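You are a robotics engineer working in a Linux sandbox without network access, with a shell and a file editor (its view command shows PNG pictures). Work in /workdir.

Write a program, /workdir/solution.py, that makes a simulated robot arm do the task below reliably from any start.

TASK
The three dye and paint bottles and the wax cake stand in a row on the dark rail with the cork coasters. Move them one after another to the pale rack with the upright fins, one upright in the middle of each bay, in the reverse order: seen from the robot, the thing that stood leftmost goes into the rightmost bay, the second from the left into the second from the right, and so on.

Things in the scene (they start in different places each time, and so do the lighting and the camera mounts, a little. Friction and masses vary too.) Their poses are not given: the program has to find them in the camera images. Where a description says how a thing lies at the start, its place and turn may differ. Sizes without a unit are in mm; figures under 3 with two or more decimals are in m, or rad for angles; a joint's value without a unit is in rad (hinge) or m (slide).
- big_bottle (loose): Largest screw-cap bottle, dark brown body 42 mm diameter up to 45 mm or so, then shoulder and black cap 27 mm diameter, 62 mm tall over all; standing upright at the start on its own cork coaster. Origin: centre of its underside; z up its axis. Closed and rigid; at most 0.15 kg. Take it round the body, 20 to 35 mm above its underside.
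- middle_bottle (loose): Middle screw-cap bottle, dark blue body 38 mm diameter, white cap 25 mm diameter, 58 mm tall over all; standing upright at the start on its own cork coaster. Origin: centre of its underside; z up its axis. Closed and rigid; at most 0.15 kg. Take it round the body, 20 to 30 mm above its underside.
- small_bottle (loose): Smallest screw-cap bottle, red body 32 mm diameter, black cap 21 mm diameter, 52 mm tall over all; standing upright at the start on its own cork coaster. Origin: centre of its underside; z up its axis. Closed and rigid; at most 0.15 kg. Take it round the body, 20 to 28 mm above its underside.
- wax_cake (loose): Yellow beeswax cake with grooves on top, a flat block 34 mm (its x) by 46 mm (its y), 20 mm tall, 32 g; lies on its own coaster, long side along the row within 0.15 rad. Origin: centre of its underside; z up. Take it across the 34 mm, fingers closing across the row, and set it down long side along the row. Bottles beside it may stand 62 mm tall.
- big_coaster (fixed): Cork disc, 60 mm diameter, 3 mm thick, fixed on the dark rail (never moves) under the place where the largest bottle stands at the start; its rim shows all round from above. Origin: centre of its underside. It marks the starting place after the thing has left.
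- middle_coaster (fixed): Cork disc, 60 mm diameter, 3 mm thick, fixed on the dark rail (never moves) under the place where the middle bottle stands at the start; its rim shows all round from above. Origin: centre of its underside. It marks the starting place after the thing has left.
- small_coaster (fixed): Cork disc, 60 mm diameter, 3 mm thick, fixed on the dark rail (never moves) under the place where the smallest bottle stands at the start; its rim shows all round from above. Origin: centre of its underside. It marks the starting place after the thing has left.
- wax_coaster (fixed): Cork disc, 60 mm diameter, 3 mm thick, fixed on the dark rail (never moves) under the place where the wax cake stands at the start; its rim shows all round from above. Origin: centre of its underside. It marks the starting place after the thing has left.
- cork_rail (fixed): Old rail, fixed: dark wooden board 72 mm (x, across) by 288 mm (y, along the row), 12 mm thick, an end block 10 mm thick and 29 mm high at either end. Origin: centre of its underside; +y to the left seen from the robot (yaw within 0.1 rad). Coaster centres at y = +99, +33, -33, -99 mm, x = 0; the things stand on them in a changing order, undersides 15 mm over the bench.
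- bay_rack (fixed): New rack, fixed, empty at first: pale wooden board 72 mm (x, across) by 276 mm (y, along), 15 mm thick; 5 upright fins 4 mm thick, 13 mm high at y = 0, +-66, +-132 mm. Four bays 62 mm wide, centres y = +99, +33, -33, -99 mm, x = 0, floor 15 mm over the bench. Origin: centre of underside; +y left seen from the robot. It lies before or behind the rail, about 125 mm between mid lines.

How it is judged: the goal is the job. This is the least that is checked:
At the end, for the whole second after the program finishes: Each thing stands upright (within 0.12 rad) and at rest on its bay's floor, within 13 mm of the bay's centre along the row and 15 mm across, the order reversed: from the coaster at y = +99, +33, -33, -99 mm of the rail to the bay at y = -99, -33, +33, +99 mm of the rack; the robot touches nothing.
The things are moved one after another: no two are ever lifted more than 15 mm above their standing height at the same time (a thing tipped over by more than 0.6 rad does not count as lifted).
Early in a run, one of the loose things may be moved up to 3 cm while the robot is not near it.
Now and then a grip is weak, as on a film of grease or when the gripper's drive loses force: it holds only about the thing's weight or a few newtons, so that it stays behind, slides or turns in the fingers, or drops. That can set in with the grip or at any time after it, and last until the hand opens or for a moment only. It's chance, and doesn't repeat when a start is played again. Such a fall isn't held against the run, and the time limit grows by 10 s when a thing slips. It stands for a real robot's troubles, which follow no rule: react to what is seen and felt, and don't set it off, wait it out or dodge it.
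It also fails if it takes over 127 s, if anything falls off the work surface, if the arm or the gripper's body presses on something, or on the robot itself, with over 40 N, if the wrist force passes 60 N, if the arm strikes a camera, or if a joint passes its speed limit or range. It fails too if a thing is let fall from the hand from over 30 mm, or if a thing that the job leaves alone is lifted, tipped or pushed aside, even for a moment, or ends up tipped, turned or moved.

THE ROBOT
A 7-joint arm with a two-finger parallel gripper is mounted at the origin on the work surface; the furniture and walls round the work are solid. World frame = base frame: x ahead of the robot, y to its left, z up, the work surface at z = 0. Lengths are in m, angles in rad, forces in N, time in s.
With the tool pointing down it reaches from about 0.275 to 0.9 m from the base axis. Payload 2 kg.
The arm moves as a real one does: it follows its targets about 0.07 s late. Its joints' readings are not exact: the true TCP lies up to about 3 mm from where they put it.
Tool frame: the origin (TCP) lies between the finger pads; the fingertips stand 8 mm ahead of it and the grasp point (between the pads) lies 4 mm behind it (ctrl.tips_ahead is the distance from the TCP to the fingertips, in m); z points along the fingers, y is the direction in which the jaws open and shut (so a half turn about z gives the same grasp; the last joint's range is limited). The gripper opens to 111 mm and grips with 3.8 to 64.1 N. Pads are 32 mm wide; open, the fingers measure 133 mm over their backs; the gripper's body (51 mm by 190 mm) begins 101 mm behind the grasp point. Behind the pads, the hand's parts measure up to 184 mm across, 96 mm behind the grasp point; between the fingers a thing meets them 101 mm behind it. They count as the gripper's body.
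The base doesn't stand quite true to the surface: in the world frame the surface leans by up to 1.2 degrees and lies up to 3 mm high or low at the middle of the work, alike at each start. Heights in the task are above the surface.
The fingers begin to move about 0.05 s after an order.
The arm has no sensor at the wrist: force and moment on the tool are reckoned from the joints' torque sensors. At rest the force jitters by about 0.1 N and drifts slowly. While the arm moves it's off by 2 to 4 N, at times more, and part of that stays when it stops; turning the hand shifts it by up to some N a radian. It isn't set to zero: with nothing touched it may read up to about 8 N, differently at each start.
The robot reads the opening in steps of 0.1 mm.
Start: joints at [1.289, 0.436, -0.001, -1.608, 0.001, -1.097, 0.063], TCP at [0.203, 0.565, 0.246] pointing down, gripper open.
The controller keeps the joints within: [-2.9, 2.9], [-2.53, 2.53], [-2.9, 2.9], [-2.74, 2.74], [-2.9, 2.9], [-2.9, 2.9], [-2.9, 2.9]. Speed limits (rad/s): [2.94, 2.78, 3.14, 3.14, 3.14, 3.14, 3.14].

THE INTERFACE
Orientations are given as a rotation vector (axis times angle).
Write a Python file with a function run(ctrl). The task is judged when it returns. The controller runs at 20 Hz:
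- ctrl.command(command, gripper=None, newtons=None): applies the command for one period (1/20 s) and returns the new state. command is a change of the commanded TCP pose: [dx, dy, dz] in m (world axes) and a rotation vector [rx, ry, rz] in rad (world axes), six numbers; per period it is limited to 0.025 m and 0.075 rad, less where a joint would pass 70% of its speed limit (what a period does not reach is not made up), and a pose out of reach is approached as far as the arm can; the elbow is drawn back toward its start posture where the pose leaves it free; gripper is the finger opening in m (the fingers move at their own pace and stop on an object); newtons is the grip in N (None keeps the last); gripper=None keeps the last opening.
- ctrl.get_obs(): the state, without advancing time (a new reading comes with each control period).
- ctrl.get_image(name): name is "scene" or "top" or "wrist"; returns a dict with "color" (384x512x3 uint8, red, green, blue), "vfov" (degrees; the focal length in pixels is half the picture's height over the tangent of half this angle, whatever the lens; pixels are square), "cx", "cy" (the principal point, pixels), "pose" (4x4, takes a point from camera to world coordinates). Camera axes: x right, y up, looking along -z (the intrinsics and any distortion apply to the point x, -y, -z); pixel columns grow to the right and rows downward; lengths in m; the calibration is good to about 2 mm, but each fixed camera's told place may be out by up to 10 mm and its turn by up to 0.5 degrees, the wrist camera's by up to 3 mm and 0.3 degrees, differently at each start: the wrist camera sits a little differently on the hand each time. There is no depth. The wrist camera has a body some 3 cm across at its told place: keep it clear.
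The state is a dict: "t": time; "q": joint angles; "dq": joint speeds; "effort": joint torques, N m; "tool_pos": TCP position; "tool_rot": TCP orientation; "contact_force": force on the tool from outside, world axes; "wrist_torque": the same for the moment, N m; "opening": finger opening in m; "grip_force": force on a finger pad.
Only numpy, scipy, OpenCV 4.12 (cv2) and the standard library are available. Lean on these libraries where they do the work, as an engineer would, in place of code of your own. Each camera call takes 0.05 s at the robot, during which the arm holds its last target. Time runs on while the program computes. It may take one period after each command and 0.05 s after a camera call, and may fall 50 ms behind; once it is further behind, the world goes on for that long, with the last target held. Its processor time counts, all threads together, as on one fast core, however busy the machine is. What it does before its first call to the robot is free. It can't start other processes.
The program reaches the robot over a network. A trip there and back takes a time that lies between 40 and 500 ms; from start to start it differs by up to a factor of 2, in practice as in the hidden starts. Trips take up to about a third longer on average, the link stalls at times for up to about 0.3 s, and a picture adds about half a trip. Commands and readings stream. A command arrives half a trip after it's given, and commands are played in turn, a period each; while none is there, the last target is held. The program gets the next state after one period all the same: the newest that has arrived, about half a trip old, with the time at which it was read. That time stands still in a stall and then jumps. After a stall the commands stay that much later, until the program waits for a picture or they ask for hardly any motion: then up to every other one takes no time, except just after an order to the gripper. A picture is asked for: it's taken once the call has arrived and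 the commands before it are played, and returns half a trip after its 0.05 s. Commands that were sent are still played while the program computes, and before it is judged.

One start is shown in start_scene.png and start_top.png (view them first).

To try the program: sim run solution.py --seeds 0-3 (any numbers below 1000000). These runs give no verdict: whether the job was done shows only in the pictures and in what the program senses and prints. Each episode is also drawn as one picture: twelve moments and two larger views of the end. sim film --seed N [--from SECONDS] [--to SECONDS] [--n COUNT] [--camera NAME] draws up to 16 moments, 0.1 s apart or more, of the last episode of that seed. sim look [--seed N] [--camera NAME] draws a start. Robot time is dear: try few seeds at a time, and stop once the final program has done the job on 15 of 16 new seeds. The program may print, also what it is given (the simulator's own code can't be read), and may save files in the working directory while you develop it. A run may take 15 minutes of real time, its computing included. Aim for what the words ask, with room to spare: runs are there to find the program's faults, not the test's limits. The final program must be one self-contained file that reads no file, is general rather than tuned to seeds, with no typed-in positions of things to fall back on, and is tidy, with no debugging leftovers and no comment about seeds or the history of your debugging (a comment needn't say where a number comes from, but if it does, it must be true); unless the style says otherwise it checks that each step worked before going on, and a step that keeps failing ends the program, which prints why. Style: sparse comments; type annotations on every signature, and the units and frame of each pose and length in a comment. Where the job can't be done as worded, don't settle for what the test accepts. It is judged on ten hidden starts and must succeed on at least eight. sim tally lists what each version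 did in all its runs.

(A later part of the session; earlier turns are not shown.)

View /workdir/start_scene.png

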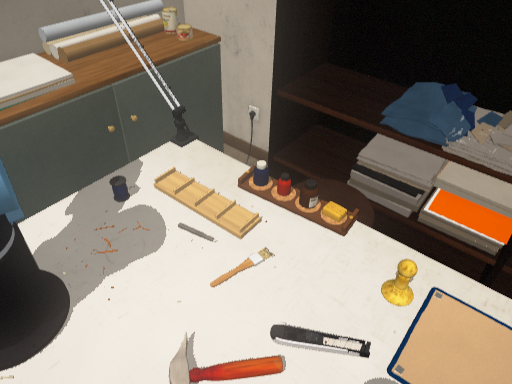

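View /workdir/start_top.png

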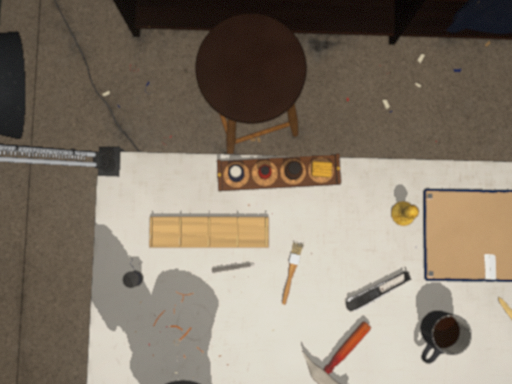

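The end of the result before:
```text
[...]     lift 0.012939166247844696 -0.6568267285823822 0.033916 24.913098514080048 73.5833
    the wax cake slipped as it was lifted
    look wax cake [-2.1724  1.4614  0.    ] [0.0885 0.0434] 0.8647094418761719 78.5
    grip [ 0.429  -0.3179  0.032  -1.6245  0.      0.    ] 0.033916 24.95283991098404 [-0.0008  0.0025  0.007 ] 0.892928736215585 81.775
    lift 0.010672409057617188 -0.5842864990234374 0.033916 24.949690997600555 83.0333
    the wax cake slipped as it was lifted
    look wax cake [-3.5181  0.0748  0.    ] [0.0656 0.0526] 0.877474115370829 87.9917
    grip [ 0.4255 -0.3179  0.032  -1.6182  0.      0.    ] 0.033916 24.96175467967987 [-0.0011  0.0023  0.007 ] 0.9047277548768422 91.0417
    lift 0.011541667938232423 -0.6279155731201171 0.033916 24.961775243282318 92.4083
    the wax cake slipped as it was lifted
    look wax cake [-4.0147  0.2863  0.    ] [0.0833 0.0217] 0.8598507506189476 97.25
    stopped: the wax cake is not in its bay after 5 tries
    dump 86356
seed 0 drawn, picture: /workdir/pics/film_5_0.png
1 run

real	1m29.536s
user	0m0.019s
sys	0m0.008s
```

View /workdir/pics/film_5_0.png

```bash
cd /workdir; cat > mont.py <<'E'
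import pickle,cv2,numpy as np,sys
log,ims=pickle.load(open(f'd/r{sys.argv[1]}.pkl','rb'))
idx=[int(a) for a in sys.argv[2:]]
O=[]
for i in idx:
    b=ims[i][1]['color'][...,::-1].copy();cv2.putText(b,f"{i} t={ims[i][2]['t']:.1f}",(5,20),0,.6,(0,255,0),2);O.append(b)
while len(O)%3:O.append(O[0]*0)
cv2.imwrite('m.png',np.vstack([np.hstack(O[i:i+3]) for i in range(0,len(O),3)]))
E
python3 mont.py 86356 2 3 4 6 7 8 21 22 23
python3 -c "
import pickle,numpy as np
np.set_printoptions(precision=4,suppress=True,linewidth=200)
log,ims=pickle.load(open('d/r86356.pkl','rb'))
p=ims[0][2]['tool_pos'].copy()
for c,g,n,o in log:
    p=p+c[:3]
    if 16.4<o['t']<19.5 or 11<o['t']<13: print(round(o['t'],2),p,(o['tool_pos']-p)*1000,o['contact_force'].round(1),o['opening'],round(o['grip_force'],1),g,n)
"
```

View /workdir/m.png

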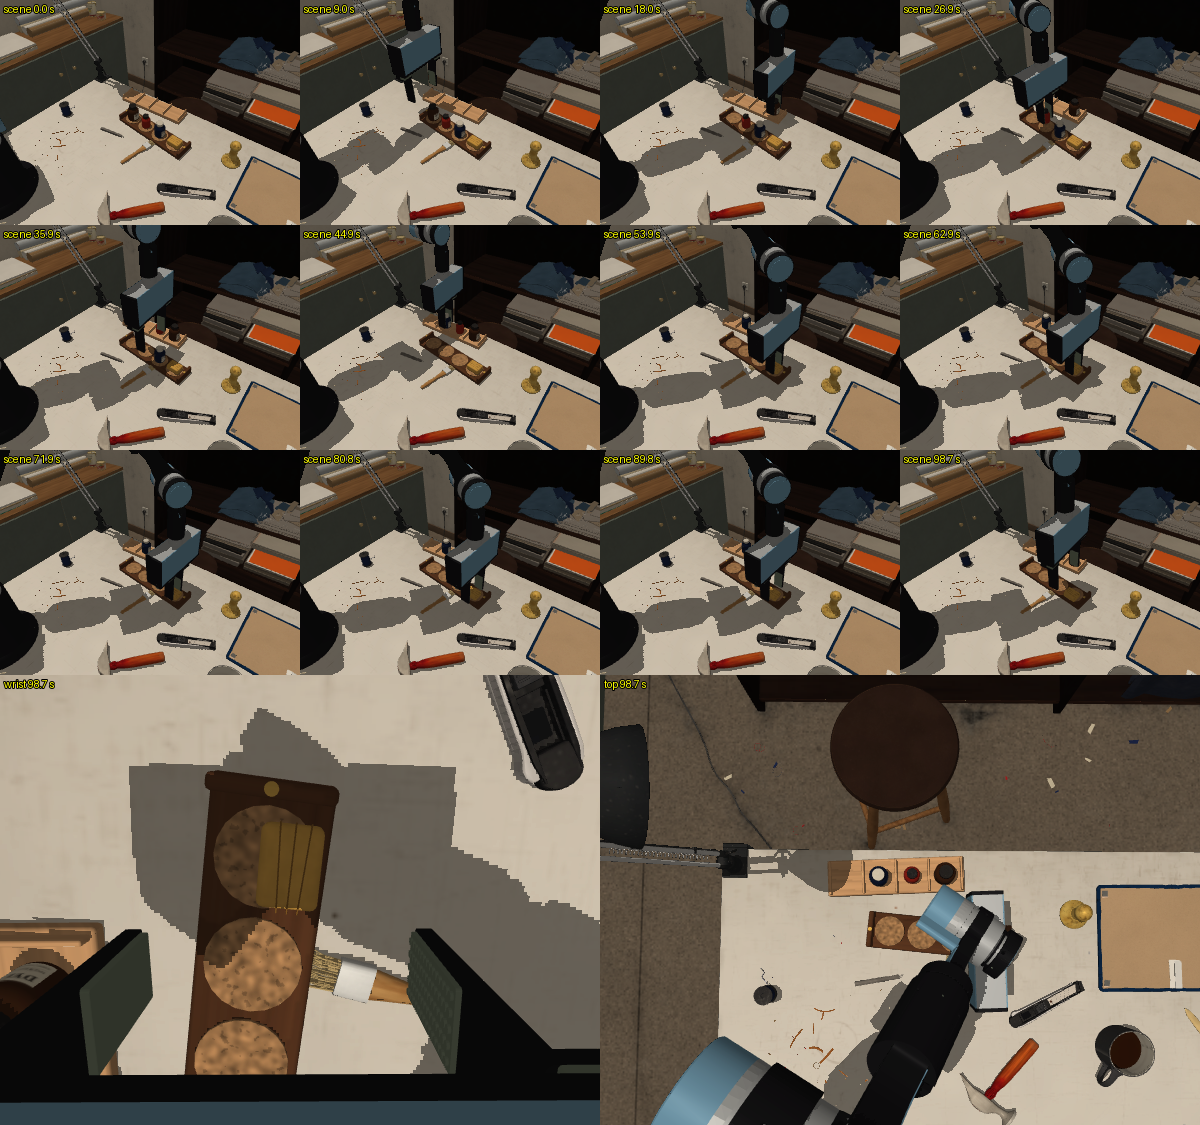

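```text
11.01 [ 0.4536 -0.1228  0.0776] [ 0.1198  0.3317 25.1472] [  1.  -11.7  -4.6] 0.07198 0.0 None None
11.07 [ 0.4538 -0.1227  0.0731] [ 0.4728  0.1841 27.6326] [  0.9 -11.7  -4.3] 0.07198 0.0 None None
11.1 [ 0.4539 -0.1227  0.0686] [ 0.498  -0.004  30.2491] [  0.7 -12.3  -4.6] 0.07198 0.0 None None
11.17 [ 0.454  -0.1226  0.0641] [ 0.3349 -0.3627 29.4639] [  0.3 -12.2  -5.1] 0.07198 0.0 None None
11.21 [ 0.4541 -0.1226  0.0596] [ 0.0203 -0.4246 29.9004] [  0.5 -11.9  -5.3] 0.07198 0.0 None None
11.27 [ 0.4542 -0.1225  0.0551] [-0.4833 -0.3682 28.3233] [ -0.3 -12.1  -5.3] 0.07198 0.0 None None
11.29 [ 0.4543 -0.1225  0.0508] [-0.7489 -0.3812 30.1068] [ -0.5 -12.3  -5.6] 0.07198 0.0 None None
11.37 [ 0.4544 -0.1224  0.0467] [-1.0832 -0.3771 26.709 ] [ -0.4 -12.1  -5.4] 0.07198 0.0 None None
11.42 [ 0.4545 -0.1224  0.0433] [-1.1071 -0.4053 25.5134] [  0.2 -12.   -5.6] 0.07198 0.0 None None
11.46 [ 0.4546 -0.1224  0.0407] [-1.0217 -0.4081 24.4153] [  0.8 -12.   -5.6] 0.07198 0.0 None None
11.51 [ 0.4546 -0.1223  0.039 ] [-0.8256 -0.3841 21.7872] [  0.5 -11.6  -5.7] 0.07198 0.0 None None
11.56 [ 0.4547 -0.1223  0.0381] [-0.604  -0.3318 18.3982] [  0.6 -11.4  -5.1] 0.07198 0.0 None None
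11.62 [ 0.4547 -0.1223  0.0377] [-0.3826 -0.2304 13.0488] [  0.5 -11.4  -4.8] 0.07198 0.0 None None
11.67 [ 0.4547 -0.1223  0.0376] [-0.3392 -0.1626  9.6901] [  0.7 -11.7  -5.1] 0.07198 0.0 None None
11.72 [ 0.4547 -0.1223  0.0376] [-0.4436 -0.0664  6.0034] [  1.5 -11.7  -5.3] 0.07198 0.0 None None
11.77 [ 0.4547 -0.1223  0.0376] [-0.6182 -0.0152  3.1562] [  1.1 -12.   -5.3] 0.07198 0.0 None None
11.82 [ 0.4547 -0.1223  0.0376] [-0.6092 -0.0302  1.1393] [  1.5 -11.8  -5.6] 0.07198 0.0 None None
11.87 [ 0.4547 -0.1223  0.0376] [-0.5198  0.012  -0.0377] [  1.3 -11.9  -5.8] 0.07198 0.0 0.0 25.0
11.92 [ 0.4547 -0.1223  0.0376] [-0.3599  0.1138 -0.4395] [  1.9 -11.8  -5.5] 0.07198 0.0 None None
11.97 [ 0.4547 -0.1223  0.0376] [-0.2323  0.1938 -0.5414] [  1.8 -11.7  -5.5] 0.07198 0.0 None None
12.02 [ 0.4547 -0.1223  0.0376] [-0.1767  0.1701 -0.531 ] [  1.8 -12.   -5.5] 0.07198 0.0 None None
12.07 [ 0.4547 -0.1223  0.0376] [-0.0968  0.1463 -0.4143] [  2.  -12.   -5.5] 0.07198 0.0 None None
12.12 [ 0.4547 -0.1223  0.0376] [ 0.003   0.1511 -0.2543] [  1.9 -11.8  -5.5] 0.07198 0.0 None None
12.17 [ 0.4547 -0.1223  0.0376] [ 0.0848  0.1529 -0.1114] [  1.8 -11.9  -5.6] 0.067222 0.0 None None
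12.22 [ 0.4547 -0.1223  0.0376] [ 0.1383  0.1354 -0.009 ] [  1.7 -11.7  -5.6] 0.056242 0.0 None None
12.28 [ 0.4547 -0.1223  0.0376] [0.2497 0.0868 0.0836] [  3.  -14.   -5.4] 0.040992 20.9 None None
12.31 [ 0.4547 -0.1223  0.0376] [0.2391 0.0662 0.0801] [  2.  -11.7  -5.7] 0.04087 25.0 None None
12.37 [ 0.4547 -0.1223  0.0376] [0.2323 0.0626 0.0746] [  2.  -11.5  -5.3] 0.04087 25.0 None None
12.42 [ 0.4547 -0.1223  0.0376] [0.2324 0.0617 0.0688] [  1.8 -11.3  -4.9] 0.04087 25.0 None None
12.89 [ 0.4547 -0.1223  0.0377] [ 0.2091  0.0226 -0.0197] [  2.2 -10.9  -4.4] 0.04087 25.0 None None
12.93 [ 0.4546 -0.1223  0.0381] [ 0.2186  0.026  -0.4146] [  2.1 -10.8  -4.4] 0.04087 25.0 None None
12.99 [ 0.4546 -0.1223  0.0391] [ 0.2425  0.0406 -1.4008] [  2.2 -10.9  -4.3] 0.04087 25.0 None None
16.52 [ 0.5691 -0.232   0.0674] [ 0.2186  0.662  -0.5065] [  1.2 -11.1  -6.6] 0.04087 25.0 0.0 10.0
16.6 [ 0.5692 -0.232   0.0668] [0.268  0.6362 0.2606] [  1.3 -11.1  -6.6] 0.04087 25.0 None None
16.64 [ 0.5692 -0.232   0.0656] [0.2749 0.6034 1.5648] [  1.1 -10.9  -6.7] 0.04087 25.0 None None
16.7 [ 0.5692 -0.232   0.0638] [0.2773 0.5709 3.4921] [  1.1 -11.   -6.8] 0.04087 25.0 None None
16.73 [ 0.5693 -0.232   0.0614] [0.2408 0.5343 5.9477] [  1.1 -10.9  -6.7] 0.04087 25.0 None None
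16.8 [ 0.5694 -0.2319  0.0589] [0.2002 0.4978 8.5176] [  1.2 -11.   -6.9] 0.041114 10.0 None None
16.85 [ 0.5694 -0.2319  0.0564] [ 0.1304  0.414  11.0356] [  1.2 -10.9  -6.8] 0.041114 10.0 None None
16.9 [ 0.5695 -0.2319  0.0539] [ 0.0923  0.2833 13.5161] [  1.2 -11.   -6.7] 0.041114 10.0 None None
16.93 [ 0.5695 -0.2319  0.0514] [ 0.2371  0.1514 15.8864] [  1.3 -11.2  -6.6] 0.041114 10.0 None None
17.0 [ 0.5696 -0.2318  0.0492] [ 0.7008 -0.0909 16.9347] [  1.4 -11.6  -6.1] 0.041114 10.0 None None
17.05 [ 0.5696 -0.2318  0.0474] [ 0.8467 -0.1997 16.6991] [  1.7 -11.2  -5.4] 0.041114 10.0 None None
17.1 [ 0.5697 -0.2318  0.046 ] [ 0.6787 -0.1902 15.2686] [  2.  -11.1  -5.6] 0.041114 10.0 None None
17.14 [ 0.5697 -0.2318  0.0449] [ 0.3581 -0.1126 13.6982] [  1.7 -11.1  -5.7] 0.041114 10.0 None None
17.2 [ 0.5697 -0.2318  0.044 ] [-0.0943  0.0036 10.7876] [  1.6 -11.4  -6.5] 0.041114 10.0 None None
17.23 [ 0.5697 -0.2318  0.0433] [-0.2812  0.0337  9.4477] [  1.6 -11.8  -6.2] 0.041114 10.0 None None
17.3 [ 0.5698 -0.2318  0.0427] [-0.4697  0.0826  6.4103] [  1.8 -11.8  -6.9] 0.041114 10.0 None None
17.33 [ 0.5698 -0.2318  0.0423] [-0.5268  0.0915  5.4081] [  1.8 -12.   -7. ] 0.041114 10.0 None None
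17.4 [ 0.5698 -0.2318  0.0419] [-0.5163  0.0995  3.642 ] [  1.7 -12.5  -6.9] 0.041114 10.0 None None
17.46 [ 0.5698 -0.2317  0.0415] [-0.3745  0.0522  2.8742] [  1.5 -12.8  -6.9] 0.041114 10.0 None None
17.49 [ 0.5698 -0.2317  0.0411] [-0.2646  0.0123  2.819 ] [  1.6 -13.2  -7. ] 0.041114 10.0 None None
17.54 [ 0.5698 -0.2317  0.0407] [-0.0942 -0.0429  2.7177] [  1.5 -13.1  -7. ] 0.041114 10.0 None None
17.59 [ 0.5698 -0.2317  0.0403] [ 0.0401 -0.0886  2.7333] [  1.3 -12.9  -7.4] 0.041114 10.0 None None
17.65 [ 0.5698 -0.2317  0.0399] [ 0.1323 -0.1115  2.733 ] [  1.2 -13.2  -7.6] 0.041114 10.0 None None
17.69 [ 0.5698 -0.2317  0.0395] [ 0.1591 -0.1113  2.8482] [  1.1 -12.9  -7.5] 0.041114 10.0 None None
17.75 [ 0.5699 -0.2317  0.0391] [ 0.1729 -0.1089  2.8177] [  1.  -12.7  -7.4] 0.041114 10.0 None None
17.8 [ 0.5699 -0.2317  0.0387] [ 0.1644 -0.1069  2.814 ] [  1.  -12.4  -7.3] 0.041114 10.0 None None
17.82 [ 0.5699 -0.2317  0.0383] [ 0.153  -0.0971  2.9927] [  1.1 -12.5  -7.2] 0.041114 10.0 None None
17.9 [ 0.5699 -0.2317  0.0379] [ 0.1084 -0.0879  2.7039] [  1.2 -12.3  -7.5] 0.041114 10.0 None None
17.94 [ 0.5699 -0.2317  0.0375] [ 0.0824 -0.0723  2.716 ] [  1.3 -12.5  -7.3] 0.041114 10.0 None None
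18.0 [ 0.5699 -0.2317  0.0371] [ 0.0479 -0.0643  2.5812] [  1.4 -12.3  -6.9] 0.041114 10.0 None None
18.03 [ 0.5699 -0.2317  0.0367] [ 0.0354 -0.0618  2.6879] [  1.7 -12.4  -6.8] 0.041114 10.0 None None
18.1 [ 0.5699 -0.2317  0.0363] [ 0.0241 -0.0507  2.5183] [  1.7 -12.4  -6.8] 0.041114 10.0 None None
18.16 [ 0.5699 -0.2317  0.0359] [ 0.0142 -0.0565  2.4397] [  1.8 -12.2  -6.9] 0.041114 10.0 None None
18.2 [ 0.5699 -0.2317  0.0355] [ 0.011  -0.0528  2.502 ] [  1.6 -12.3  -7.1] 0.041114 10.0 None None
18.24 [ 0.57   -0.2317  0.0351] [ 0.0162 -0.0527  2.5711] [  1.4 -12.4  -7.1] 0.041114 10.0 None None
18.28 [ 0.57   -0.2317  0.0347] [ 0.0143 -0.0568  2.6406] [  1.9 -12.4  -7.2] 0.041114 10.0 None None
18.34 [ 0.57   -0.2317  0.0343] [-0.0009 -0.0491  2.6048] [  1.8 -12.8  -7.2] 0.041114 10.0 None None
18.41 [ 0.57   -0.2317  0.0343] [-0.0012 -0.1087  2.2244] [  0.5 -11.5   2.1] 0.041114 9.9 None None
18.45 [ 0.57   -0.2317  0.0343] [-0.0045 -0.1108  2.1794] [ -0.  -10.8   7.6] 0.041114 9.9 0.05687 None
18.5 [ 0.57   -0.2317  0.0343] [-0.0063 -0.1118  2.1784] [ -0.1 -10.8   7.8] 0.041114 9.9 None None
18.52 [ 0.57   -0.2317  0.0343] [ 0.0014 -0.1142  2.1728] [ -0.6 -10.6   8.8] 0.041114 9.9 None None
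18.59 [ 0.57   -0.2317  0.0343] [-0.0089 -0.1258  2.0981] [-1.1 -9.9 14.1] 0.041114 9.9 None None
18.64 [ 0.57   -0.2317  0.0343] [-0.006  -0.1625  1.9596] [-1.6 -9.8 14.2] 0.041114 9.9 None None
18.7 [ 0.57   -0.2317  0.0343] [-0.0022 -0.2046  1.8023] [-1.7 -9.6 14.6] 0.041114 9.9 None None
18.73 [ 0.57   -0.2317  0.0343] [ 0.1451 -0.2498  1.6004] [  1.  -12.4  -5.4] 0.042212 0.0 None None
18.79 [ 0.57   -0.2317  0.0343] [ 0.7637 -0.3443  0.8836] [  1.6 -12.4  -5.9] 0.052216 0.0 None None
18.84 [ 0.57   -0.2317  0.0343] [ 0.5224 -0.1635  0.3671] [  1.5 -12.4  -5.9] 0.055265999999999996 0.0 None None
18.89 [ 0.57   -0.2317  0.0343] [ 0.3032 -0.0566 -0.0809] [  2.  -12.6  -5.6] 0.056242 0.0 None None
18.95 [ 0.57   -0.2317  0.0347] [ 0.1835 -0.0831 -0.652 ] [  2.1 -12.8  -5.7] 0.056729999999999996 0.0 None None
19.0 [ 0.5699 -0.2317  0.0357] [ 0.1792 -0.0915 -1.662 ] [  2.1 -13.   -5.6] 0.056852 0.0 None None
19.05 [ 0.5699 -0.2317  0.0375] [ 0.2212 -0.0842 -3.4681] [  2.3 -12.9  -5.6] 0.056852 0.0 None None
19.09 [ 0.5698 -0.2317  0.0402] [ 0.2874 -0.0458 -6.1752] [  2.2 -12.9  -5.7] 0.056852 0.0 None None
19.15 [ 0.5697 -0.2318  0.0437] [ 0.3641  0.0166 -9.7136] [  2.3 -12.8  -5.6] 0.056852 0.0 None None
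19.2 [ 0.5696 -0.2318  0.0478] [  0.4659   0.0771 -13.8249] [  2.2 -12.8  -5.6] 0.056852 0.0 None None
19.25 [ 0.5695 -0.2319  0.0523] [  0.5604   0.1307 -18.2433] [  2.4 -12.7  -5.6] 0.056852 0.0 None None
19.3 [ 0.5694 -0.2319  0.0568] [  0.3046   0.3131 -22.5895] [  2.1 -12.8  -6.2] 0.056852 0.0 None None
19.35 [ 0.5693 -0.232   0.0612] [ -0.2169   0.582  -26.2556] [  1.8 -13.   -6.9] 0.056852 0.0 None None
19.39 [ 0.5692 -0.232   0.0657] [ -0.6808   0.8175 -29.2818] [  1.8 -12.8  -7.1] 0.056852 0.0 None None
19.43 [ 0.5691 -0.2321  0.0702] [ -0.9776   1.0152 -31.4549] [  1.9 -12.3  -7.1] 0.056852 0.0 None None
19.49 [ 0.569  -0.2321  0.0747] [ -0.8101   1.0732 -31.2622] [  2.2 -12.1  -6.7] 0.056852 0.0 None None
```

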